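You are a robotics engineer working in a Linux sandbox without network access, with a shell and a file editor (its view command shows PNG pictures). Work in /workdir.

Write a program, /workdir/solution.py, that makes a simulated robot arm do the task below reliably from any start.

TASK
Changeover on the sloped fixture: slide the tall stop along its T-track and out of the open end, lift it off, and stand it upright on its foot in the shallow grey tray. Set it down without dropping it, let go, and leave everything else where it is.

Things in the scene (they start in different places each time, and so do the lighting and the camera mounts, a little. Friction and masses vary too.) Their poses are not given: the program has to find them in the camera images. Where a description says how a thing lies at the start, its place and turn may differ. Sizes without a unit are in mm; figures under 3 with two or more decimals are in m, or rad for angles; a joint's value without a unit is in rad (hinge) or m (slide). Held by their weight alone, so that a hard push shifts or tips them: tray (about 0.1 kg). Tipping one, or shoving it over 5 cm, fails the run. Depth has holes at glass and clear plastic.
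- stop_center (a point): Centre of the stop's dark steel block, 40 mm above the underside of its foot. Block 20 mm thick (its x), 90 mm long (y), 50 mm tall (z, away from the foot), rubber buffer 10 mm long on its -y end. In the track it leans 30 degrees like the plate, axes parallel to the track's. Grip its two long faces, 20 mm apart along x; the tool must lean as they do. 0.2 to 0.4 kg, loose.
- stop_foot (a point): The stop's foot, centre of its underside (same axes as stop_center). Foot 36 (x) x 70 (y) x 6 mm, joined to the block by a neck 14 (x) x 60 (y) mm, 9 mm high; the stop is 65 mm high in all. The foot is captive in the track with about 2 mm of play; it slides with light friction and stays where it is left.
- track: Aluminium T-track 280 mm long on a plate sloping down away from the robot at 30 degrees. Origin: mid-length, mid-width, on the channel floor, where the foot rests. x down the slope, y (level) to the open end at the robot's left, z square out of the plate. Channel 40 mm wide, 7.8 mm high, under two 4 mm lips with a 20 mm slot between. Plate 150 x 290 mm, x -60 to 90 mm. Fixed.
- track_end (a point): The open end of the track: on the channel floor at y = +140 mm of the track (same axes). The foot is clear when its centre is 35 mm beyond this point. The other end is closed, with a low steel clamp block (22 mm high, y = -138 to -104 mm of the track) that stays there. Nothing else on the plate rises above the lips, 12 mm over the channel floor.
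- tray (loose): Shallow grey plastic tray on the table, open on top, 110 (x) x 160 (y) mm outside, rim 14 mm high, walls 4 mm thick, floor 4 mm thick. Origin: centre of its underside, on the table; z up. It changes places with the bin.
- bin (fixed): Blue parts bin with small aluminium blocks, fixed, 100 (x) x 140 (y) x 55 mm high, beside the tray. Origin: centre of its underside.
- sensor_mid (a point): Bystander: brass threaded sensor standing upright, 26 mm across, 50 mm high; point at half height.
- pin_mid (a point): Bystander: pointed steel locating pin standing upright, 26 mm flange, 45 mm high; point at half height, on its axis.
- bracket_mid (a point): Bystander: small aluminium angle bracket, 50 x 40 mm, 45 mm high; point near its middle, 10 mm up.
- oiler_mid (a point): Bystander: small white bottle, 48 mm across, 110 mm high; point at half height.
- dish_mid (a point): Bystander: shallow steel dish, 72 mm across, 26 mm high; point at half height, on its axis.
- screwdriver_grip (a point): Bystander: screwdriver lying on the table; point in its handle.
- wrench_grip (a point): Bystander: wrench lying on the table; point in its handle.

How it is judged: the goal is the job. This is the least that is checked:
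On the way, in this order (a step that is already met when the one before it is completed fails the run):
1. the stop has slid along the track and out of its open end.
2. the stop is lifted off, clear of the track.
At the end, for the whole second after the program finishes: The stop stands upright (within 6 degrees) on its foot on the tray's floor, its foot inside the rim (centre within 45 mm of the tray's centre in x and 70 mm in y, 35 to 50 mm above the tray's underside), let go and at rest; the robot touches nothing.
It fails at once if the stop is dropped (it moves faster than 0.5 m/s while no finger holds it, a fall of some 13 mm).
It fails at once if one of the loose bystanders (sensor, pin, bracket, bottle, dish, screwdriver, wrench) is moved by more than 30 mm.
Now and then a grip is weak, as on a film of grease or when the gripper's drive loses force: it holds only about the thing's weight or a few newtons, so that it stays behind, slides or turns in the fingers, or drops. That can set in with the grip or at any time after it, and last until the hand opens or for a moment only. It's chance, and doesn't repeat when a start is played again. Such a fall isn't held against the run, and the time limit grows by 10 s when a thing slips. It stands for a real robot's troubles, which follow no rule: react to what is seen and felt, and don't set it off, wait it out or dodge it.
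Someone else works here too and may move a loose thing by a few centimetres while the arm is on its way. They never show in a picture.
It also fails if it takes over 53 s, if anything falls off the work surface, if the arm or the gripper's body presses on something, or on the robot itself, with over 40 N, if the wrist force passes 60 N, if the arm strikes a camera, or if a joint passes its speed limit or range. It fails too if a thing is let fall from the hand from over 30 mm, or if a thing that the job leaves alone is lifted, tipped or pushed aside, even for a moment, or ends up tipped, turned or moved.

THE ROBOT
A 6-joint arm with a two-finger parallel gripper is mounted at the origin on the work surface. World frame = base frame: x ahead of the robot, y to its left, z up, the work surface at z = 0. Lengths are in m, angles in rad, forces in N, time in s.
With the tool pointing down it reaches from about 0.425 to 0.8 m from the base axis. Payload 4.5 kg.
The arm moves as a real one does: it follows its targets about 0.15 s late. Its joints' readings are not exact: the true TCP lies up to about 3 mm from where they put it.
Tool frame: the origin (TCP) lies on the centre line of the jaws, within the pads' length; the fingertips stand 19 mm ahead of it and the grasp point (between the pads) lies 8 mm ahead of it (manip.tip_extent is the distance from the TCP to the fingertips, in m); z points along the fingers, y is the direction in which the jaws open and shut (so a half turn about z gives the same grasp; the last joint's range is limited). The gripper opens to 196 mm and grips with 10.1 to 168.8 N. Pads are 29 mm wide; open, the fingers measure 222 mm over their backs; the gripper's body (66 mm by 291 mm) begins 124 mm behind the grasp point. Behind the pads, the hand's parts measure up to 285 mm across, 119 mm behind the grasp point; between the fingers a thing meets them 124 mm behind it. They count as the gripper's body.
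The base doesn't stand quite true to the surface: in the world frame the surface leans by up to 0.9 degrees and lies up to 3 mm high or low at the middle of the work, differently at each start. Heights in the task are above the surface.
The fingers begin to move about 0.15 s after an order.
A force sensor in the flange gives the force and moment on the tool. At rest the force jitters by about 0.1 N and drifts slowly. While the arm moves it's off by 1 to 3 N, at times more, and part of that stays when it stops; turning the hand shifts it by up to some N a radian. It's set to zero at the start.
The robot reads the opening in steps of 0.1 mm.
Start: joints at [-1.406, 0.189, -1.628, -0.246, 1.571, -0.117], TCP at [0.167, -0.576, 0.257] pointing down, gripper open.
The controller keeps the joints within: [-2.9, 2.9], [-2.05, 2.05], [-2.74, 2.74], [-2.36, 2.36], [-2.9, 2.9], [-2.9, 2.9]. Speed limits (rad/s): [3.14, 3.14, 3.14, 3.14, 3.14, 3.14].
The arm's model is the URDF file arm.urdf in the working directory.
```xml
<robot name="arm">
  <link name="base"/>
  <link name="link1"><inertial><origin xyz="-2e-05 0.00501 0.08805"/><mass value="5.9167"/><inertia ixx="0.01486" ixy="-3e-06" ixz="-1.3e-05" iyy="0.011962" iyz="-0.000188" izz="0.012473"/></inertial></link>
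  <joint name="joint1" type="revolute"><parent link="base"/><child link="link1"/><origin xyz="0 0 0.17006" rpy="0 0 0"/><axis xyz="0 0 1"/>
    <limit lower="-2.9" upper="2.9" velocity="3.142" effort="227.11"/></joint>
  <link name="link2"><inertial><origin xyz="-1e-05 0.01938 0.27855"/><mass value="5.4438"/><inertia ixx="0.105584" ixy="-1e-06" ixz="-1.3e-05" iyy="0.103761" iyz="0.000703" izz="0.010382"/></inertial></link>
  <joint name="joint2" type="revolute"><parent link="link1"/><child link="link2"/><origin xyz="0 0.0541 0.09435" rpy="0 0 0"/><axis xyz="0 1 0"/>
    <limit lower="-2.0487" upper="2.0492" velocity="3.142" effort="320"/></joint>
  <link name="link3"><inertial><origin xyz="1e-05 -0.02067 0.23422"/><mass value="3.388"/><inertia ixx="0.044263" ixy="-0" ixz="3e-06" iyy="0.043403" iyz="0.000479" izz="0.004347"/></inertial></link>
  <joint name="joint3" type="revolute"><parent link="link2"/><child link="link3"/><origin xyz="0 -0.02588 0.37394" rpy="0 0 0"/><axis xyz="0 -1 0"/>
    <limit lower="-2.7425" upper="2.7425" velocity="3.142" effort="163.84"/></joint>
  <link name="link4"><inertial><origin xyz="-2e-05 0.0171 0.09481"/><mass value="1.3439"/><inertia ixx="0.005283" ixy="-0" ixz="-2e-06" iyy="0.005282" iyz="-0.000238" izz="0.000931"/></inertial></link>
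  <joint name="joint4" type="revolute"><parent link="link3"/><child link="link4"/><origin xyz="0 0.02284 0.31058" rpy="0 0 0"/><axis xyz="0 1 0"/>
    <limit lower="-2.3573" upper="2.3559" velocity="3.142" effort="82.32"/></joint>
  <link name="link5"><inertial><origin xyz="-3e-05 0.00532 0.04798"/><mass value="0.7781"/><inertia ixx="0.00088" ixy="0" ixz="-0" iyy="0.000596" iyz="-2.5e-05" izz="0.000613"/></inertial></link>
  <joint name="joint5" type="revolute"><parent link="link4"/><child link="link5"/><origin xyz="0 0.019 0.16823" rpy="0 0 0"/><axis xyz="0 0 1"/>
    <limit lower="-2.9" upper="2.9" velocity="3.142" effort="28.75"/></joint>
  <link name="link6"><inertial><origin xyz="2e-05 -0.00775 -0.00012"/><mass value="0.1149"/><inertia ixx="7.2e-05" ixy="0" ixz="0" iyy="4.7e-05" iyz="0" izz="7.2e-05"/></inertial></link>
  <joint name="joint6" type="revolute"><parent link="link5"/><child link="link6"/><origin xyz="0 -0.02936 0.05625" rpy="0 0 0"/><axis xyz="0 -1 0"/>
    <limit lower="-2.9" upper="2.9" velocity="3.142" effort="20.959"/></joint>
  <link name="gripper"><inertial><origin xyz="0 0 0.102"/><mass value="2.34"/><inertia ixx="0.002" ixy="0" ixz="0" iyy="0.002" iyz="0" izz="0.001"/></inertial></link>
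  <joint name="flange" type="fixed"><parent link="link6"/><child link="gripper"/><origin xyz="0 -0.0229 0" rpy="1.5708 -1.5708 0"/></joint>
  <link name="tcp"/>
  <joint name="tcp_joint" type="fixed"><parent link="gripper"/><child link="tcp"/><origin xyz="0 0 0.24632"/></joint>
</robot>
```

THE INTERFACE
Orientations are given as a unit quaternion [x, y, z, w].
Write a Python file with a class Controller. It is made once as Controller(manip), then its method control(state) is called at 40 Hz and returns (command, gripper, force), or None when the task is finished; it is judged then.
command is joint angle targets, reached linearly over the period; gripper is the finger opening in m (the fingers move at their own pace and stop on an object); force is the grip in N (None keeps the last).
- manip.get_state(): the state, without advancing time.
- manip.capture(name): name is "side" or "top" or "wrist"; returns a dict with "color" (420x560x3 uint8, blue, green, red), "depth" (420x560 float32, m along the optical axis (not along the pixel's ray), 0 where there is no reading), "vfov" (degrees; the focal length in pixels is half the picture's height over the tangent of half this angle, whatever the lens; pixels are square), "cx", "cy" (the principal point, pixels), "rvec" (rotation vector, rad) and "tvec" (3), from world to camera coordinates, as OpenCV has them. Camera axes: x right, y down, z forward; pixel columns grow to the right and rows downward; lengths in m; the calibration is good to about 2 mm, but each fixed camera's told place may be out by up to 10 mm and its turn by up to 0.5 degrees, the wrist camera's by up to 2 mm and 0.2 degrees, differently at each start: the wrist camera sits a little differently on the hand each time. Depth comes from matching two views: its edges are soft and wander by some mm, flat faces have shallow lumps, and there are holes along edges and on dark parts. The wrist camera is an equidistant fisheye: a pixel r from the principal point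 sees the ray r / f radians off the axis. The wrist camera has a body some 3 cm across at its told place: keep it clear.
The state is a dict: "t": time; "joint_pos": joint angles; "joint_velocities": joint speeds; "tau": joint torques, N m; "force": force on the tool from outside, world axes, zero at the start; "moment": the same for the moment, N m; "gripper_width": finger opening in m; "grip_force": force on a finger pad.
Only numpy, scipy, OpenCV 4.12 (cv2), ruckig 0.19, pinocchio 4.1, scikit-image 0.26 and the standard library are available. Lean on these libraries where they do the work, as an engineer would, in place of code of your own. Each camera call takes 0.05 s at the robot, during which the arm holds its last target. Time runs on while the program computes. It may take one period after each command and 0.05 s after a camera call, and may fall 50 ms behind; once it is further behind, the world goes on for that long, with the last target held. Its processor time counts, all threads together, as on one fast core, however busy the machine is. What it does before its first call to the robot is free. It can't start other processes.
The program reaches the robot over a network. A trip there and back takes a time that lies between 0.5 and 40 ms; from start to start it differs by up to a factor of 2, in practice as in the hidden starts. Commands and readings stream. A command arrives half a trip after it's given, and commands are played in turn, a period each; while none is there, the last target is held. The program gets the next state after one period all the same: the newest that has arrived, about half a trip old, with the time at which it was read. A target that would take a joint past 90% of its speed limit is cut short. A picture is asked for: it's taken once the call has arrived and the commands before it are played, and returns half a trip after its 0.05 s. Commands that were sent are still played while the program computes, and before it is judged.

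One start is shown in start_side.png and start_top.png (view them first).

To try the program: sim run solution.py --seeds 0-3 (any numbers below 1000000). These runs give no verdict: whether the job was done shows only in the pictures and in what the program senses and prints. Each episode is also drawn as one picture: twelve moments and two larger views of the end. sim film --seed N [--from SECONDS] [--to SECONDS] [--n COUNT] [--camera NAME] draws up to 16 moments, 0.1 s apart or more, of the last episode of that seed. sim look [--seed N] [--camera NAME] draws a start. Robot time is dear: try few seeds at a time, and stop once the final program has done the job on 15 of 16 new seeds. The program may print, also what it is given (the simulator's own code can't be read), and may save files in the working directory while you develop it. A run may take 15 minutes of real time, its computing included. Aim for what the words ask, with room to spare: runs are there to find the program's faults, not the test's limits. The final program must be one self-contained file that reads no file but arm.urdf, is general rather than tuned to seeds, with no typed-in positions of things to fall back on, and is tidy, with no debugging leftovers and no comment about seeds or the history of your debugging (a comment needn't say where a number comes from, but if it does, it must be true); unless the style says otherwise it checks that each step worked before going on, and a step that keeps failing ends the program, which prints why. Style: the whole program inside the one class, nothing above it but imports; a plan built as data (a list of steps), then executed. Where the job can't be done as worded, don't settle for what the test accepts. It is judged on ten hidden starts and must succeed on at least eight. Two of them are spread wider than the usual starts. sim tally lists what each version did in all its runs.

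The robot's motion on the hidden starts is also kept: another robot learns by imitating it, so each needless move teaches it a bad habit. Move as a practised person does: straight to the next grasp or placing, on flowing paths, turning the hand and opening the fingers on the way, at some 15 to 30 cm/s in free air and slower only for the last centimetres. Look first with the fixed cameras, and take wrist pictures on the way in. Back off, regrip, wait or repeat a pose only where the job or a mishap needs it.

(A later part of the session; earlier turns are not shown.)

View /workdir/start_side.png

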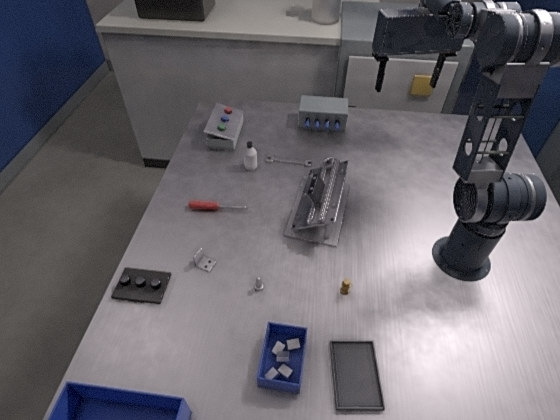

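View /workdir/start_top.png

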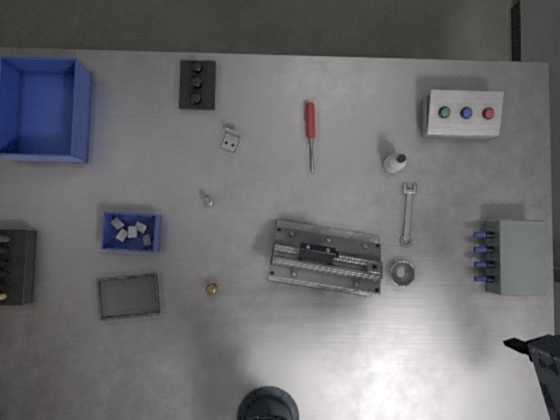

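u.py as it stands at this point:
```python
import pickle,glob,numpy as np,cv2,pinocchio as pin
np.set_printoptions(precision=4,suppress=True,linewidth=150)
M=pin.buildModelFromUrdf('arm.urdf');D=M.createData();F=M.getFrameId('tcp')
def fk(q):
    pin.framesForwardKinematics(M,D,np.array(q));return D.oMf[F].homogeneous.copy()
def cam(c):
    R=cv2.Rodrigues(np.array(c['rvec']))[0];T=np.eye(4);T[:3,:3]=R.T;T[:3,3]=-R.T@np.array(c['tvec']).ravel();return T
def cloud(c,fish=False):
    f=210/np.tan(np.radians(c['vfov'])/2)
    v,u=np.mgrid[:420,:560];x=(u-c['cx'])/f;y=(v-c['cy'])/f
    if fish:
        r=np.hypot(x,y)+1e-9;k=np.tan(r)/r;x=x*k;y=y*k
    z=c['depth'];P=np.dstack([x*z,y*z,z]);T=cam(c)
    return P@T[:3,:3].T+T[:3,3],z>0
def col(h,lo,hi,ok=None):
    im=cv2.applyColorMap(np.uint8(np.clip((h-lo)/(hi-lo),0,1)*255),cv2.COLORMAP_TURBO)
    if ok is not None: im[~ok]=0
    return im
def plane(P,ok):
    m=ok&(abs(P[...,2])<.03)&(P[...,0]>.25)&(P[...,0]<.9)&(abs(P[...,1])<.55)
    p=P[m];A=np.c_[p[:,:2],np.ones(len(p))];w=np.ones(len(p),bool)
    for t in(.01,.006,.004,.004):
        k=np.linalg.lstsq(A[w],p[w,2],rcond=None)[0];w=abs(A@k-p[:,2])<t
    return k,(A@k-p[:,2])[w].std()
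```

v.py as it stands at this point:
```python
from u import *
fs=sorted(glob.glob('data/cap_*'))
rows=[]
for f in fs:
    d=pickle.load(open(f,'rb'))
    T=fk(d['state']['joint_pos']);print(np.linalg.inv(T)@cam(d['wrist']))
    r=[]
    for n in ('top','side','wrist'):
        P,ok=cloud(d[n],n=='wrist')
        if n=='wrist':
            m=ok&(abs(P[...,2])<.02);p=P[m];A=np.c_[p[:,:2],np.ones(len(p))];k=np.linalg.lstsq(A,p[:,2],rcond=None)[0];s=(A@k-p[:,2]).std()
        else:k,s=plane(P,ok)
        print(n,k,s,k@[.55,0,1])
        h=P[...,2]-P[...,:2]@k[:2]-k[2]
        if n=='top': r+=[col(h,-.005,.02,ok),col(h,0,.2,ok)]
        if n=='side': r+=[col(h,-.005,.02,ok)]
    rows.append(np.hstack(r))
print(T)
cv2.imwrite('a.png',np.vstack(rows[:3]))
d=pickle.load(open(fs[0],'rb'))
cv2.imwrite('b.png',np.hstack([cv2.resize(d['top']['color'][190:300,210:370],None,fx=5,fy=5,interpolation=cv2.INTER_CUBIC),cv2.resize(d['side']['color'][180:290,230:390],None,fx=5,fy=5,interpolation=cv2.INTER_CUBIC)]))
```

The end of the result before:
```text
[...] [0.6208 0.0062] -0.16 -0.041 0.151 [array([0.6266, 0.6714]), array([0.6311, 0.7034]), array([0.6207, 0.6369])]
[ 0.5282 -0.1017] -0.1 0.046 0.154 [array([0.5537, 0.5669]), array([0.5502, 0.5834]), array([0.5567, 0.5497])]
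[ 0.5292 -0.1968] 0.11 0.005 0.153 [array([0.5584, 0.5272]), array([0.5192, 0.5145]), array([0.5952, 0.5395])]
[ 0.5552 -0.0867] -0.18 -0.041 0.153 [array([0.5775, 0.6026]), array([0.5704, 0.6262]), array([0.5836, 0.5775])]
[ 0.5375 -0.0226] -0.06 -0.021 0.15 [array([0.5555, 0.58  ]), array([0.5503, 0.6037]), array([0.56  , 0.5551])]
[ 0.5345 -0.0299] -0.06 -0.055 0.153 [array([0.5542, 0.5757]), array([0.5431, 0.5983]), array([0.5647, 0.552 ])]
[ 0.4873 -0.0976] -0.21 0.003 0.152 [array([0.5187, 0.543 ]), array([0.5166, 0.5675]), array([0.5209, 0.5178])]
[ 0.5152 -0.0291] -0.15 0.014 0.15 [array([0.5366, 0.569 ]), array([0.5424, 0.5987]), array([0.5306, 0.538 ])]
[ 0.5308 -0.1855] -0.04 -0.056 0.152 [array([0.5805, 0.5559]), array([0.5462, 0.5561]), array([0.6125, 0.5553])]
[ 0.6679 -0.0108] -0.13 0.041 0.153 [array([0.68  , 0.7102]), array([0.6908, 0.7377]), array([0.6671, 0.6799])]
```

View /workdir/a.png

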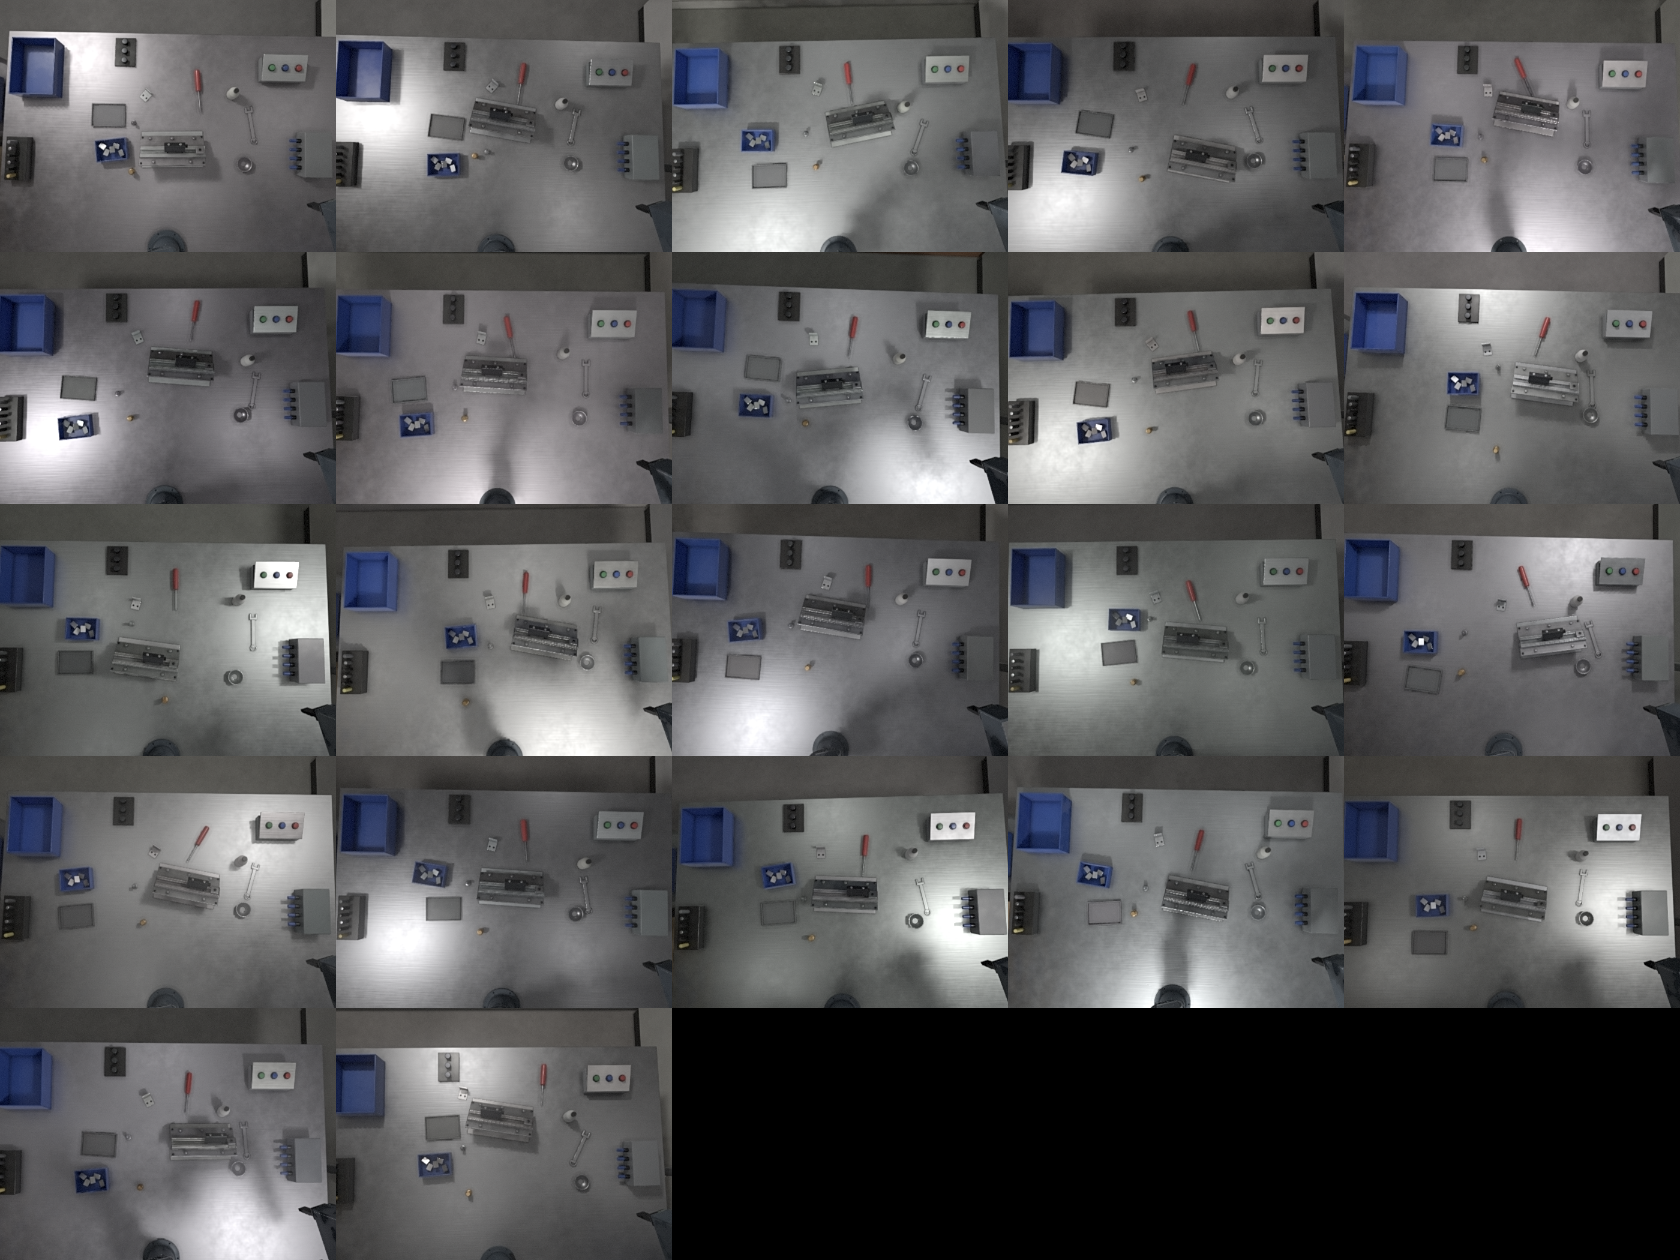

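```bash
cd /workdir; cat > v6.py <<'E'
from u import *
from scipy import stats, ndimage as ni
from scipy.spatial.transform import Rotation as Ro
import time
def loc(p,T): return (p-T.translation)@T.rotation
def fit(p,T):
    l=loc(p,T);p=p[(abs(l[:,0]-.015)<.105)&(abs(l[:,1])<.175)&(abs(l[:,2]-.02)<.06)]
    l=loc(p,T);n,e=np.histogram(l[:,2],np.arange(-.04,.03,.001));lev=e[ni.uniform_filter1d(n,5).argmax()]
    k=np.array([0,0,lev]);A=np.c_[l[:,:2],np.ones(len(l))]
    for tol in(.005,.003,.0015,.0012):
        m=abs(A@k-l[:,2])<tol;k=np.linalg.lstsq(A[m],l[m,2],rcond=None)[0]
    xs=np.percentile(l[m,0],[1,99]);y0=np.percentile(l[m,1],.5)
    T=T*pin.SE3(pin.exp3(np.array([k[1],-k[0],0])),np.array([xs.mean()-.015,0,k[2]+.004]))
    l=loc(p,T);rows=[]
    for sel,w,c in(((l[:,2]>.004)&(l[:,2]<.015)&(abs(l[:,0])<.034),.052,0),((abs(l[:,2]+.004)<.003)&(abs(l[:,0]-.015)<.085),.15,.015)):
        q=l[sel];b=np.floor(q[:,1]/.004).astype(int)+100;ids=np.unique(b)
        lo=ni.minimum(q[:,0],b,ids);hi=ni.maximum(q[:,0],b,ids);g=abs(hi-lo-w)<.005
        y=(ids[g]-99.5)*.004;x=(lo+hi)[g]/2-c
        print('   ',g.sum(),np.median((hi-lo)[g]).round(4),np.polyfit(y,x,1),end='')
        rows.append(np.c_[y,x])
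    r=np.vstack(rows);s,i=np.polyfit(r[:,0],r[:,1],1)
    T=T*pin.SE3(pin.exp3(np.array([0,0,-s])),np.array([i,y0+.145,0]))
    return T
def cyaw(c,T):
    Tc=cam(c);f=210/np.tan(np.radians(c['vfov'])/2)
    x,y=np.meshgrid(np.arange(-.04,.04,.0004),np.arange(-.1,.05,.002));best=[]
    an=np.arange(-.02,.0201,.001)
    for a in an:
        P=np.dstack([x-a*y,y,y*0+.012])@T.rotation.T+T.translation;Q=(P-Tc[:3,3])@Tc[:3,:3]
        r=np.hypot(Q[...,0],Q[...,1]);k=f*np.arctan2(r,Q[...,2])/r
        u=(Q[...,0]*k+c['cx']).astype('f4');v=(Q[...,1]*k+c['cy']).astype('f4')
        im=cv2.remap(c['color'].mean(2).astype('f4'),u,v,1)[v.max(1)<225]
        if len(im)<5: return np.nan
        best.append((np.diff(im.mean(0))**2).sum())
    return an[np.argmax(best)]
for f in sorted(glob.glob('data/w_*')):
  d=pickle.load(open(f,'rb'));G=pin.SE3(d['R'],np.r_[d['c'],.083]-d['R'][:,0]*.012)
  for i in range(1,7):
    c=d['log'][i][1];P,ok=cloud(c,True);ok&=c['depth']>.26
    t=time.time();T=fit(P[ok],G);t=time.time()-t;E=G.actInv(T)
    l=loc(P[ok],T);s=l[(abs(l[:,0])<.02)&(abs(l[:,2]-.065)<.003)]
    print('\n',i,E.translation*1e3,np.degrees(pin.log3(E.rotation)),'colour',np.degrees(cyaw(c,T)).round(2),round(t,3),(np.r_[np.median(s[:,[0,2]],0),np.percentile(s[:,1],[1,99])]*1e3) if len(s) else '')
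E
python3 v6.py
```

```text
    39 0.0524 [-0.037  -0.0019]    19 0.1456 [-0.0301 -0.0015]
 1 [-1.9085  4.9225  3.0633] [-0.4451 -0.2844  1.9544] colour -0.11 0.043 [  3.4472  65.3603 -11.8178  14.8057]
    49 0.0521 [-0.0295 -0.0009]    37 0.1459 [-0.0232 -0.0004]
 2 [-1.3743  6.1229  2.8324] [-0.4064 -0.2575  1.5078] colour 0.52 0.026 [  2.6724  65.2817 -12.0014  48.7479]
    60 0.0524 [-0.0276 -0.0009]    32 0.1465 [-0.0257 -0.0005]
 3 [-1.6975  6.9464  2.6166] [-0.4088 -0.2145  1.5523] colour 0.4 0.035 [  2.8634  65.3403 -12.5778  73.0192]
    66 0.0523 [-0.0301 -0.0005]    28 0.1463 [-0.0303 -0.0003]
 4 [-1.9919  7.6569  2.4269] [-0.4485 -0.2409  1.7449] colour 0.17 0.049 [  3.6114  65.2889 -12.9504  71.0554]
    64 0.0526 [-0.0326 -0.0007]    44 0.1466 [-0.0294 -0.0001]
 5 [-1.8653  7.213   2.4648] [-0.4595 -0.2518  1.7912] colour 0.06 0.027 [  3.5615  65.3087 -12.3779  73.3291]
    58 0.0526 [-0.0292 -0.0016]    40 0.1461 [-0.0307 -0.001 ]
 6 [-2.2399  5.9133  2.5231] [-0.4306 -0.21    1.7347] colour 0.06 0.031 [  3.5283  65.338  -11.7901  64.079 ]
    17 0.053 [-0.0147 -0.0005]    23 0.1464 [-0.0349 -0.0024]
 1 [ 6.4638 11.1407 -1.9611] [-0.7864 -1.1206  1.7215] colour -0.11 0.018 [ -6.0337  64.8947 -86.5185 -47.4341]
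    26 0.0534 [-0.0242 -0.0009]    26 0.1466 [-0.0284 -0.0013]
 2 [ 5.9438 11.2146 -2.3398] [-0.7725 -1.1676  1.5693] colour -0.17 0.024 [  3.0411  65.8981 -59.5783 -12.4099]
    39 0.0523 [-0.0249 -0.0013]    33 0.1466 [-0.0241 -0.0008]
 3 [ 5.9251 11.0171 -2.6094] [-0.7101 -1.1804  1.3758] colour 0.34 0.023 [  2.8772  65.922  -58.8318  16.0926]
    51 0.0528 [-0.0321 -0.0018]    41 0.1467 [-0.03   -0.0011]
 4 [ 5.0106 11.8393 -2.8203] [-0.6833 -1.1864  1.8237] colour -0.17 0.024 [  3.8574  65.956  -58.5324  28.6344]
    49 0.0525 [-0.0301 -0.002 ]    40 0.1469 [-0.0251 -0.0012]
 5 [ 5.09   11.4084 -2.6596] [-0.7369 -1.1238  1.6466] colour 0.0 0.023 [  4.0811  66.0241 -58.4026  28.0748]
    44 0.053 [-0.0341 -0.0018]    42 0.1469 [-0.0314 -0.0014]
 6 [ 4.5807 11.19   -2.3363] [-0.7567 -1.1955  1.8754] colour -0.34 0.026 [  4.3338  66.0356 -59.5974   6.1391]
```

```bash
cd /workdir; cat > solution.py <<'E'
import cv2
import numpy as np
import pinocchio as pin
import ruckig
from scipy import ndimage
from scipy.interpolate import BSpline


class Controller:
    """Slides the stop out of its sloped T-track and stands it in the tray.

    The plan is a list of steps. Each step is a generator that yields once per control period
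    and returns None if it worked, or else the reason why not. Poses are pinocchio SE3s; the
    stop's frame has its origin under the middle of its foot.
    """

    DT = 0.025
    TRIES = 3

    # Sizes, m and rad.
    SLOPE = np.radians(30)
    PLATE_MID, PLATE_WIDTH, PLATE_END, PLATE_TOP = 0.015, 0.150, -0.145, -0.004
    RAIL_WIDTH, RAIL_TOP, TRACK_END = 0.052, 0.012, 0.140
    STOP_THICK, STOP_HALF, STOP_TOP, FOOT_HALF = 0.020, 0.045, 0.065, 0.035
    TRAY_HALF, TRAY_FLOOR = (0.055, 0.080), 0.004
    PAD_AHEAD, GRIP_HEIGHT = 0.008, 0.039
    OUT = TRACK_END + FOOT_HALF + 0.012

    # Speeds, m/s, and grip forces, N.
    FREE, NEAR, SLIDE, TOUCH = 0.28, 0.08, 0.12, 0.012
    OPEN, LIGHT, FIRM = 0.065, 15.0, 60.0

    def __init__(self, manip):
        self.manip = manip
        self.model = pin.buildModelFromUrdf("arm.urdf")
        self.data = self.model.createData()
        self.tcp_id = self.model.getFrameId("tcp")
        self.rays = {}
        self.track = self.stop = self.tray = self.hold = None
        self.track_fits = []
        self.script = self._execute()

    def control(self, state):
        self.state = state
        if next(self.script, "done") == "done":
            return None
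        return self.q, self.opening, self.grip_force

    # ------------------------------------------------------------------ the plan

    def _plan(self):
        """Steps as (name, action, the step to go on from if it fails)."""
        return [
            ("survey", self._survey, "survey"),
            ("reach", self._reach, "back off"),
            ("grip", self._grip, "back off"),
            ("slide out", self._slide_out, "back off"),
            ("carry", self._carry, None),
            ("set down", self._set_down, None),
            ("let go", self._let_go, None),
        ]

    def _execute(self):
        self.q = np.array(self.state["joint_pos"])
        self.pose = self._fk(self.q)
        self.opening, self.grip_force = self.state["gripper_width"], self.LIGHT
        self.speed = 0.0
        for name, action, _ in self._plan():
            self.step = name
            trouble = yield from action()
            if trouble:
                print(f"{name}: {trouble}")
                return
        print("Done: the stop stands in the tray.")

    # ------------------------------------------------------------------ steps

    def _survey(self):
        """Finds the fixture, the stop and the tray with the fixed cameras."""
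        yield
        top, side = (self._levelled(self._cloud(name)) for name in ("top", "side"))
        self.track = self._find_fixture(top)
        if self.track is None:
            return "no fixture in the top picture"
        local = self._local(top, self.track)
        high = local[(abs(local[:, 0]) < 0.03) & (abs(local[:, 1]) < 0.16) & (local[:, 2] > 0.04)]
        if len(high) < 50:
            return "no stop in the track"
        self.stop = self.track * self._at(y=np.percentile(high[:, 1], [3, 97]).mean() + 0.003)
        self.tray = self._find_tray(side, (0.55, 0.2), 0.42, 0.0, 0.6)
        if self.tray is None:
            self.tray = self._find_tray(top, (0.55, 0.2), 0.42, 0.0, 0.6)
        if self.tray is None:
            return "no tray in the fixed cameras' pictures"

    def _reach(self):
        """Swings in over the stop, correcting the aim from wrist pictures on the way."""
        self.hold = self._choose_grip()
        aim = self.stop * self.hold
        above = self.stop.rotation[:, 2]
        back = self.pose.translation - aim.translation
        back -= above * (back @ above)
        back *= min(0.25, 0.14 / np.linalg.norm(back))
        path = [self._within_reach(self._moved(aim, 0.125 * above + back)),
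                self._within_reach(self._moved(aim, 0.10 * above)), aim]
        looks, seen = [0.105, 0.06], False
        self.opening, self.grip_force = self.OPEN, self.LIGHT
        for left in self._travel(path, [(0.14, self.FREE), (0.045, 0.14), (0.0, self.NEAR)]):
            yield
            if self._bumped():
                return "the hand met something"
            if looks and left < looks[0]:
                looks.pop(0)
                points = self._cloud("wrist")
                self._refine_track(points)
                seen |= self._refine_stop_in_track(points)
                self._retarget(aim, self.stop * self.hold)
                if not looks and not seen:
                    return "the stop is not where it was seen"

    def _grip(self):
        """Closes lightly, lets the hand settle on the captive stop, then grips firmly."""
        yield from self._wait(0.1)
        self.opening = 0.0
        yield from self._wait(0.15)
        self.unloaded = self._force()
        for _ in self._travel([], [], linger=2.0):
            self._comply()
            yield
            if self.state["grip_force"] > 0.5 * self.LIGHT and self._holding():
                break
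        else:
            return "the fingers did not close on the stop"
        self.grip_force = self.FIRM
        yield
        points = self._cloud("wrist")
        self._refine_track(points)
        if not self._refine_hold(points):
            return "the stop is not in the fingers"

    def _slide_out(self):
        """Draws the stop along the track, yielding to the channel, until its foot is clear."""
        start = self._local((self.pose * self.hold.inverse()).translation, self.track)[1]
        along, above = self.track.rotation[:, 1], self.track.rotation[:, 2]
        run = self.OUT - start
        path = [self._moved(self.pose, 0.0008 * above + share * run * along) for share in (0.05, 1)]
        gripped, checked = self.hold, False
        for left in self._travel(path, [(0.0, self.SLIDE)], flow_on=True):
            self._comply()
            yield
            if not self._holding():
                return "the stop slipped out of the fingers"
            if np.linalg.norm(self._force() - self.unloaded) > 30:
                return "the stop jams in the track"
            if not checked and left < 0.06:
                checked = True
                if not self._refine_hold(self._cloud("wrist")):
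                    return "the stop stayed behind"
                if np.linalg.norm(self.hold.translation - gripped.translation) > 0.006:
                    return "the stop slides in the fingers"

    def _carry(self):
        """Lifts the stop off and rights it on the way to just above the tray's floor."""
        along = self.track.rotation[:, 1]
        up = np.array([0.0, 0.0, 1.0])
        aim = self._placing(0.008)
        path = [self._moved(self.pose, 0.025 * along),
                self._within_reach(self._moved(pin.SE3.Interpolate(self.pose, pin.SE3(aim.rotation, self.pose.translation), 0.3), 0.03 * along + 0.10 * up)),
                self._moved(aim, 0.17 * up), self._moved(aim, 0.06 * up), aim]
        looks = [0.12, 0.05]
        for left in self._travel(path, [(0.10, self.FREE), (0.03, 0.15), (0.004, self.NEAR), (0.0, self.TOUCH)], flow_on=True):
            yield
            if not self._holding():
                return "the stop fell"
            if self._bumped():
                return "the stop met something"
            if looks and left < looks[0]:
                looks.pop(0)
                points = self._cloud("wrist")
                self._refine_hold(points)
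                self._refine_tray(points)
                self._retarget(aim, self._placing(0.008))

    def _set_down(self):
        """Lowers the stop until the tray's floor is felt."""
        free = self._force()
        for _ in self._travel([self._placing(-0.006)], [(0.0, self.TOUCH)]):
            yield
            if self._force()[2] - free[2] > 5:
                break
        else:
            return "no floor felt"
        self.speed = 0.0
        self._command(self._fk(self.state["joint_pos"]))
        yield

    def _let_go(self):
        self.stop = self.pose * self.hold.inverse()
        self.opening = self.OPEN
        for _ in range(60):
            yield
            if self.state["gripper_width"] > self.STOP_THICK + 0.015:
                break
        for _ in self._travel([self._moved(self.pose, np.array([0, 0, 0.08]))], [(0.0, 0.2)]):
            yield
        yield from self._wait(0.15)
        seen = self._measure_stop(self._cloud("wrist"), self.stop)
        if seen is None:
            return "stop not seen"

    # ------------------------------------------------------------------ choosing poses

    def _choose_grip(self):
        """The TCP in the stop's frame: square if the arm can follow the whole track so, else
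        pitched about the jaws' axis as little as will do."""
        square = np.array([[0.0, -1, 0], [-1, 0, 0], [0, 0, -1]])
        options = []
        for pitch in np.arange(0, -0.71, -0.1):
            turn = square @ pin.exp3(np.array([0, pitch, 0]))
            hold = pin.SE3(turn, np.array([0, 0, self.GRIP_HEIGHT]) - self.PAD_AHEAD * turn[:, 2])
            ends = (self.stop, self.track * self._at(y=self.OUT + 0.015))
            options.append((min(self._ease(end * hold) for end in ends), hold))
            if options[-1][0] >= 0:
                break
        return max(options, key=lambda option: option[0])[1]

    def _placing(self, height):
        """The tool pose that holds the stop upright, this far above the middle of the tray."""
        return self.tray * self._at(z=self.TRAY_FLOOR + height) * self.hold

    def _within_reach(self, pose):
        """The pose, with the tool stood up as far as the arm needs to get there."""
        upright = np.cross(pose.rotation[:, 2], [0, 0, -1.0])
        for share in np.arange(0, 1.01, 0.1):
            eased = pin.SE3(pin.exp3(share * upright) @ pose.rotation, pose.translation)
            if self._ease(eased) >= 0:
                break
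        return eased

    def _ease(self, pose):
        """How far the elbow is, in rad, from being too straight or too folded at this pose."""
        q = self.q.copy()
        here = self._fk(q).translation
        q[0] += np.arctan2(*pose.translation[1::-1]) - np.arctan2(*here[1::-1])
        q, miss = self._ik(pose, q, 25)
        return min(-0.5 - q[2], q[2] + 2.55) - 20 * miss

    # ------------------------------------------------------------------ motion

    def _fk(self, q):
        pin.framesForwardKinematics(self.model, self.data, np.asarray(q))
        return self.data.oMf[self.tcp_id].copy()

    def _ik(self, pose, q, rounds):
        """Damped Newton steps that keep the elbow up. Returns the joints and what is missed."""
        for _ in range(rounds):
            error = pin.log6(self._fk(q).actInv(pose)).vector
            if np.linalg.norm(error) < 1e-5:
                break
            jacobian = pin.computeFrameJacobian(self.model, self.data, q, self.tcp_id)
            step = jacobian.T @ np.linalg.solve(jacobian @ jacobian.T + 1e-5 * np.eye(6), error)
            q = q + step / max(1.0, abs(step).max() / 0.4)
            q = np.clip(q, self.model.lowerPositionLimit + 0.05, self.model.upperPositionLimit - 0.05)
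            q[2] = min(q[2], -0.15)
        return q, np.linalg.norm(error)

    def _command(self, pose):
        step = self._ik(pose, self.q, 4)[0] - self.q
        self.q = self.q + step / max(1.0, abs(step).max() / (2.0 * self.DT))
        self.pose = pose

    def _travel(self, corners, limits, flow_on=False, linger=0.0):
        """Moves along a spline that rounds the corners and ends at the last of them, yielding the
        distance left each period. limits are pairs (distance left, speed down to there).
        self.shift (position and rotation vector) may be changed on the way and is blended in.
        With flow_on the move ends at speed, for the next to take over."""
        origin = self.pose
        nodes = np.array([np.r_[p.translation, pin.log3(p.rotation @ origin.rotation.T)]
                          for p in [origin] + (corners or [origin])])
        degree = min(2, len(nodes) - 1)
        knots = np.r_[[0] * degree, np.linspace(0, 1, len(nodes) - degree + 1), [1] * degree]
        spline = BSpline(knots, nodes, degree)
        grid = np.linspace(0, 1, 400)
        strides = np.diff(spline(grid), axis=0) * [1, 1, 1, 0.15, 0.15, 0.15]
        arc = np.r_[0, np.cumsum(np.linalg.norm(strides, axis=1))]

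        timing, goal, now = ruckig.Ruckig(7, self.DT), ruckig.InputParameter(7), ruckig.OutputParameter(7)
        goal.synchronization = ruckig.Synchronization.No
        goal.current_velocity = [self.speed] + [0.0] * 6
        goal.max_acceleration = [0.7] + [0.6] * 3 + [3.0] * 3
        goal.max_jerk = [6.0] + [8.0] * 3 + [30.0] * 3
        self.shift, left = np.zeros(6), arc[-1]
        while True:
            braked = [np.sqrt(speed ** 2 + 0.8 * max(0.0, left - begin))
                      for (begin, _), (_, speed) in zip([(np.inf, 0)] + limits, limits)]
            goal.max_velocity = [min(braked, default=self.NEAR)] + [0.12] * 3 + [0.6] * 3
            goal.target_position = [arc[-1] + flow_on, *self.shift]
            result = timing.update(goal, now)
            now.pass_to_input(goal)
            done, *shift = now.new_position
            left = arc[-1] - done
            if flow_on and left < 0:
                return
            self.speed = now.new_velocity[0]
            node = spline(np.interp(done, arc, grid))
            turn = pin.exp3(np.array(shift[3:])) @ pin.exp3(node[3:]) @ origin.rotation
            self._command(pin.SE3(turn, node[:3] + shift[:3]))
            yield left
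            linger -= self.DT
            if result == ruckig.Result.Finished and linger <= 0:
                return

    def _retarget(self, old, new):
        self.shift = np.r_[new.translation - old.translation, pin.log3(new.rotation @ old.rotation.T)]

    def _comply(self):
        """Gives way across the track to forces beyond the stop's weight and the sensor's drift."""
        force = (self._force() - self.unloaded + [0, 0, 1.5]) @ self.track.rotation
        excess = (force - np.clip(force, -4, 4)) * [1, 0, 1]
        self.shift[:3] += self.track.rotation @ np.clip(0.0003 * excess, -0.006, 0.006) * self.DT

    def _wait(self, seconds):
        for _ in range(round(seconds / self.DT)):
            yield

    def _force(self):
        return np.array(self.state["force"])

    def _bumped(self):
        return np.linalg.norm(self._force()) > 25

    def _holding(self):
        return abs(self.state["gripper_width"] - self.STOP_THICK) < 0.004

    # ------------------------------------------------------------------ seeing

    def _cloud(self, name):
        """Takes a picture and returns its depth readings as world points."""
        shot = self.manip.capture(name)
        depth = shot["depth"]
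        if name not in self.rays:
            focal = depth.shape[0] / 2 / np.tan(np.radians(shot["vfov"]) / 2)
            rows, cols = np.indices(depth.shape)
            x, y = (cols - shot["cx"]) / focal, (rows - shot["cy"]) / focal
            angle = np.hypot(x, y) + 1e-9
            spread = np.tan(angle) / angle if name == "wrist" else 1.0
            self.rays[name] = np.dstack([x * spread, y * spread, np.ones_like(x)])
        rotation = cv2.Rodrigues(np.array(shot["rvec"], float))[0]
        beyond_hand = (depth > 0.15) & (depth < 1.8)
        points = (self.rays[name][beyond_hand] * depth[beyond_hand, None] - np.ravel(shot["tvec"])) @ rotation
        return points

    def _fit_level(self, points, low, high, tolerances):
        """The fullest near-level plane between two heights, as (dz/dx, dz/dy, z0), and its points."""
        counts, edges = np.histogram(points[:, 2], np.arange(low, high, 0.001))
        plane = np.array([0, 0, edges[ndimage.uniform_filter1d(counts, 5).argmax()]])
        terms = np.c_[points[:, :2], np.ones(len(points))]
        for tolerance in tolerances:
            on = abs(terms @ plane - points[:, 2]) < tolerance
            plane = np.linalg.lstsq(terms[on].T @ terms[on], terms[on].T @ points[on, 2], rcond=None)[0]
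        return plane, points[on]

    def _levelled(self, points):
        """The points in the arm's reach, with z as the height above the table that they show."""
        points = points[(points[:, 0] > 0.15) & (points[:, 0] < 0.95) & (abs(points[:, 1]) < 0.65)]
        plane, _ = self._fit_level(points[::5], -0.03, 0.03, (0.012, 0.006, 0.004, 0.003))
        points[:, 2] -= points[:, :2] @ plane[:2] + plane[2]
        return points

    def _height_map(self, points, corner, size, cell):
        """Mean heights on a square grid (x down the rows), NaN where nothing was seen."""
        index = np.floor((points[:, :2] - corner) / cell).astype(int)
        inside = ((index >= 0) & (index < size)).all(axis=1)
        flat = index[inside] @ [size, 1]
        total, count = (cv2.GaussianBlur(np.bincount(flat, weights, size * size).reshape(size, size).astype(np.float32), (3, 3), 0.6)
                        for weights in (points[inside, 2], None))
        return np.where(count > 0.05, total / np.maximum(count, 0.05), np.nan).astype(np.float32)

    def _find_fixture(self, points):
        """A first track pose, from the raised patch that has the sloped plate's outline."""
        corner, cell = np.array([0.0, -0.6]), 0.004
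        raised = points[(points[:, 2] > 0.025) & (points[:, 2] < 0.2)]
        mask = np.isfinite(self._height_map(raised, corner, 300, cell)).astype(np.uint8)
        mask = cv2.morphologyEx(mask, cv2.MORPH_CLOSE, np.ones((3, 3)))
        mask = cv2.morphologyEx(mask, cv2.MORPH_OPEN, cv2.getStructuringElement(cv2.MORPH_ELLIPSE, (19, 19)))
        labels, count = ndimage.label(mask)
        best, least = None, 0.06
        for label in range(1, count + 1):
            patch = (np.argwhere(labels == label) + 0.5) * cell + corner
            variances, axes = np.linalg.eigh(np.cov(patch.T))
            misfit = np.linalg.norm(np.sqrt(12 * variances) - [0.140, 0.295])
            if misfit < least:
                best, least = (patch.mean(axis=0), axes[:, 1] * np.sign(axes[1, 1])), misfit
        if best is None:
            return None
        centre, along = best
        turn = pin.rpy.rpyToMatrix(0, self.SLOPE, np.arctan2(-along[0], along[1]))
        plate = pin.SE3(turn, np.r_[centre, 0.0])
        local = self._local(raised, plate)
        near = (np.linalg.norm(raised[:, :2] - centre, axis=1) < 0.12) & (abs((raised[:, :2] - centre) @ [along[1], -along[0]]) < 0.055)
        height = np.percentile(local[near, 2], 25) / np.cos(self.SLOPE)
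        return self._moved(plate, np.array([0, 0, height])) * self._at(x=-self.PLATE_MID, z=-self.PLATE_TOP)

    def _refine_track(self, points):
        """Fits the plate's face and the edges of plate and rail; averages with earlier fits."""
        local = self._local(points, self.track)
        near = (abs(local[:, 0] - self.PLATE_MID) < 0.105) & (abs(local[:, 1]) < 0.175) & (abs(local[:, 2]) < 0.035)
        points, local = points[near], local[near]
        if len(points) < 2000:
            return
        plane, face = self._fit_level(local[::2], -0.035, 0.03, (0.005, 0.003, 0.0015, 0.0012))
        across = np.percentile(face[:, 0], [1, 99]).mean() - self.PLATE_MID
        closed_end = np.percentile(face[:, 1], 0.5) - self.PLATE_END + 0.0 
        fit = self.track * pin.SE3(pin.exp3(np.array([plane[1], -plane[0], 0])),
                                   np.array([across, 0, plane[2] - self.PLATE_TOP]))
        local = self._local(points, fit)
        middles = []
        for mid, width, low, high in ((0.0, self.RAIL_WIDTH, 0.004, 0.015),
                                      (self.PLATE_MID, self.PLATE_WIDTH - 0.003, -0.007, -0.001)):
            part = local[(abs(local[:, 0] - mid) < width / 2 + 0.009) & (local[:, 2] > low) & (local[:, 2] < high)]
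            band = ((part[:, 1] + 0.2) / 0.004).astype(int)
            first, last = np.full(100, 1.0), np.full(100, -1.0)
            np.minimum.at(first, band, part[:, 0])
            np.maximum.at(last, band, part[:, 0])
            whole = np.flatnonzero(abs(last - first - width) < 0.005)
            middles += [((i + 0.5) * 0.004 - 0.2, (first[i] + last[i]) / 2 - mid) for i in whole]
        if len(middles) < 20:
            return
        y, x = np.transpose(middles)
        slant, offset = np.polyfit(y, x, 1)
        if abs(closed_end) > 0.03:
            closed_end = 0.0
        fit = fit * pin.SE3(pin.exp3(np.array([0, 0, -slant])), np.array([offset, closed_end, 0]))
        self.track_fits.append(len(y) * np.ptp(y) ** 2)
        self.track = pin.SE3.Interpolate(self.track, fit, self.track_fits[-1] / sum(self.track_fits))

    def _measure_stop(self, points, expected, swing=0.6):
        """The stop's pose from its top face and that face's end on the buffer's side, or None.
        It is sought in the expected pose's y-z plane, turned by up to swing."""
        local = self._local(points, expected)
        side = local[(abs(local[:, 0]) < 0.005) & (abs(local[:, 1]) < 0.12) & (abs(local[:, 2] - 0.06) < 0.032), 1:]
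        if len(side) < 60:
            return None
        best = np.zeros(len(side), bool)
        for angle in np.linspace(-swing, swing, 1 + 2 * int(swing / 0.04)):
            level = side @ [-np.sin(angle), np.cos(angle)]
            counts, edges = np.histogram(level, np.arange(-0.05, 0.17, 0.001))
            on = abs(level - edges[np.convolve(counts, [1, 1, 1], "same").argmax()] - 0.0005) < 0.0015
            if on.sum() > best.sum():
                best = on
        face = side[best]
        if len(face) < 50:
            return None
        angle = np.arctan(np.polyfit(*face.T, 1)[0]) if swing else 0.0
        turn = pin.exp3(np.array([angle, 0, 0]))
        face = face @ turn[1:, 1:]
        foot = [0, np.percentile(face[:, 0], 2) + self.STOP_HALF - 0.001, np.median(face[:, 1]) - self.STOP_TOP]
        return expected * pin.SE3(turn, turn @ foot)

    def _refine_stop_in_track(self, points):
        y = self._local(self.stop.translation, self.track)[1]
        seen = self._measure_stop(points, self.track * self._at(x=0.003, y=y), swing=0.0)
        found = seen is not None and abs(self._local(seen.translation, self.track)[2]) < 0.004
        if found:
            y = self._local(seen.translation, self.track)[1]
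        self.stop = self.track * self._at(x=0.001, y=y)
        return found

    def _refine_hold(self, points):
        """Updates how the stop sits in the fingers. False if it is not seen there."""
        tool = self._fk(self.state["joint_pos"])
        seen = self._measure_stop(points, tool * self.hold.inverse())
        if seen is not None:
            self.hold = seen.actInv(tool)
        return seen is not None

    def _find_tray(self, points, centre, radius, yaw, swing):
        """Matches the tray's floor, rim and surroundings to levelled points near centre."""
        cell, span = 0.003, 36
        size = 2 * (int(radius / cell) + span) + 1
        corner = np.array(centre) - cell * size / 2
        height = self._height_map(points, corner, size, cell)
        table = np.clip(1 - abs(height) / 0.002, -1, 1)
        floor = np.clip(1.2 - abs(height - 0.0045) / 0.002, -1, 1)
        rim = np.clip((0.0065 - abs(height - 0.0105)) / 0.002, -1, 1)
        table[height > 0.02] = 0
        votes = np.nan_to_num(np.dstack([table, floor, rim]))
        x, y = (np.indices((2 * span + 1, 2 * span + 1)) - span) * cell
        best = (-1.0, None)
        for angle in yaw + np.linspace(-swing, swing, 1 + 2 * round(swing / 0.05)):
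            c, s = np.cos(angle), np.sin(angle)
            outside = np.maximum(abs(c * x + s * y) - self.TRAY_HALF[0], abs(c * y - s * x) - self.TRAY_HALF[1])
            zones = np.dstack([abs(outside - 0.009) < 0.004, outside < -0.009, abs(outside + 0.002) < 0.002])
            template = (zones / zones.sum(axis=(0, 1)) / 3).astype(np.float32)
            _, score, _, (col, row) = cv2.minMaxLoc(cv2.matchTemplate(votes, template, cv2.TM_CCORR))
            if score > best[0]:
                place = corner + (np.array([row, col]) + span + 0.5) * cell
                best = (score, pin.SE3(pin.rpy.rpyToMatrix(0, 0, angle), np.r_[place, 0.0]))
        self.score = best[0]
        return best[1] if best[0] > 0.25 else None

    def _refine_tray(self, points):
        """Finds the tray again near where it was, and the height and lean of the table there."""
        centre = self.tray.translation[:2]
        points = points[::2]
        points = points[(abs(points[:, :2] - centre) < 0.25).all(axis=1) & (points[:, 2] < 0.03)]
        clear = (abs(self._local(points, self.tray)[:, :2]) > np.add(self.TRAY_HALF, 0.02)).any(axis=1)
        plane, _ = self._fit_level(points[clear], -0.02, 0.02, (0.005, 0.003, 0.002, 0.0015))
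        points[:, 2] -= points[:, :2] @ plane[:2] + plane[2]
        tray = self._find_tray(points, centre, 0.07, pin.rpy.matrixToRpy(self.tray.rotation)[2], 0.15)
        if tray is None:
            return False
        rise = tray.translation[:2] @ plane[:2] + plane[2]
        self.tray = pin.SE3(pin.exp3(np.array([plane[1], -plane[0], 0])) @ tray.rotation, tray.translation + [0, 0, rise])
        return True

    # ------------------------------------------------------------------ geometry

    @staticmethod
    def _at(x=0.0, y=0.0, z=0.0):
        return pin.SE3(np.eye(3), np.array([x, y, z], float))

    @staticmethod
    def _moved(pose, offset):
        return pin.SE3(pose.rotation, pose.translation + offset)

    @staticmethod
    def _local(points, frame):
        return (points - frame.translation) @ frame.rotation
E
python3 - <<'E'
import re
s=open('/workdir/solution.py').read()
s=s.replace('''        rotation = cv2.Rodrigues(np.array(shot["rvec"], float))[0]
''','''        rotation = cv2.Rodrigues(np.array(shot["rvec"], float))[0]
        if name == "wrist":
            camera = pin.SE3(rotation, np.ravel(shot["tvec"]).astype(float)).inverse()
            if self.mount is None:
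                self.mount = self._fk(self.state["joint_pos"]).actInv(camera)
            self.tool_in_picture = camera * self.mount.inverse()
''').replace('''        tool = self._fk(self.state["joint_pos"])
        seen''','''        tool = self.tool_in_picture
        seen''').replace("self.hold = None\n","self.hold = self.mount = None\n").replace('''        yield
        top, side =''','''        self._cloud("wrist")
        yield
        top, side =''')
open('/workdir/solution.py','w').write(s)
E
cat > t1.py <<'E'
from u import *
import solution,time
class M:
    def capture(s,n): return s.d[n]
ims=[]
for f in sorted(glob.glob('data/cap_*')):
    m=M();m.d=pickle.load(open(f,'rb'));c=solution.Controller(m);t=time.time()
    for i in range(3): c.control(m.d['state'])
    t=time.time()-t;s1=c.score
    top=c._levelled(c._cloud('top'));T2=c._find_tray(top,(.55,.2),.42,0,.6)
    print(c.step,round(t,2),c.track.translation,c._local(c.stop.translation,c.track)[1].round(3),c.tray.translation[:2],round(s1,2),round(c.score,2),(T2.translation-c.tray.translation)[:2] if T2 else None,pin.log3(c.tray.rotation)[2].round(2),np.arcsin(c.hold.rotation[1,2]).round(2))
E
python3 t1.py
```

```text
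reach 0.67 [ 0.4407 -0.0255  0.0932] -0.009 [0.616 0.287] 0.57 0.49 [ 0.    -0.003] 0.0 0.0
reach 0.57 [ 0.6118 -0.0172  0.0933] 0.015 [0.589 0.254] 0.5 0.35 [-0.003 -0.003] -0.1 0.1
reach 0.59 [ 0.5836 -0.101   0.0928] -0.006 [0.361 0.308] 0.6 0.39 [-0.006  0.024] 0.0 0.0
reach 0.57 [ 0.421  -0.148   0.0948] 0.045 [0.592 0.353] 0.59 0.36 [0.012 0.003] -0.15 0.0
reach 0.65 [ 0.642  -0.0727  0.0911] -0.015 [0.385 0.278] 0.45 0.26 [-0.003  0.006] 0.0 0.3
reach 0.48 [ 0.6208 -0.0831  0.0928] -0.015 [0.535 0.398] 0.49 0.35 [0.006 0.   ] -0.1 0.1
reach 0.62 [0.5906 0.017  0.0935] 0.005 [0.535 0.422] 0.5 0.3 [-0.006 -0.003] 0.1 0.0
reach 0.49 [0.5236 0.0111 0.0942] -0.015 [0.616 0.317] 0.52 0.37 [0.006 0.006] -0.05 0.0
reach 0.53 [ 0.619  -0.0599  0.0931] 0.039 [0.523 0.386] 0.61 0.41 [0.015 0.006] -0.15 0.0
reach 0.59 [ 0.552  -0.152   0.0915] 0.036 [0.394 0.224] 0.52 0.42 [-0.003 -0.003] -0.1 0.0
reach 0.65 [0.4342 0.0843 0.0949] -0.036 [0.433 0.404] 0.59 0.4 [0.003 0.006] 0.05 0.0
reach 0.62 [ 0.5327 -0.1911  0.0921] 0.043 [0.403 0.215] 0.45 0.37 [-0.018  0.003] 0.0 0.0
reach 0.44 [0.6114 0.0082 0.0941] -0.041 [0.37  0.434] 0.48 0.48 [ 0.006 -0.003] -0.05 0.1
reach 0.41 [ 0.517  -0.1006  0.0933] 0.048 [0.469 0.254] 0.56 0.27 [0.018 0.012] 0.1 0.0
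reach 0.52 [ 0.5195 -0.2037  0.0956] 0.011 [0.331 0.377] 0.57 0.42 [-0.009  0.015] -0.1 0.0
reach 0.57 [ 0.5466 -0.0836  0.0931] -0.04 [0.403 0.428] 0.42 0.37 [0.003 0.003] 0.1 0.0
reach 0.66 [ 0.5259 -0.0221  0.0937] -0.018 [0.442 0.278] 0.59 0.4 [-0.006  0.012] 0.05 0.0
reach 0.6 [ 0.5217 -0.0322  0.0932] -0.049 [0.469 0.284] 0.52 0.4 [-0.012  0.003] 0.1 0.0
reach 0.62 [ 0.4761 -0.0949  0.0937] 0.006 [0.406 0.344] 0.49 0.33 [ 0.006 -0.003] 0.1 0.0
reach 0.49 [ 0.5035 -0.0259  0.0945] 0.015 [0.319 0.353] 0.58 0.46 [-0.003  0.012] 0.0 0.0
reach 0.4 [ 0.5224 -0.1981  0.0928] -0.043 [0.532 0.284] 0.61 0.37 [-0.009 -0.003] -0.05 0.0
reach 0.42 [ 0.6602 -0.0083  0.093 ] 0.041 [0.625 0.245] 0.45 0.33 [0.021 0.015] 0.05 0.5
```

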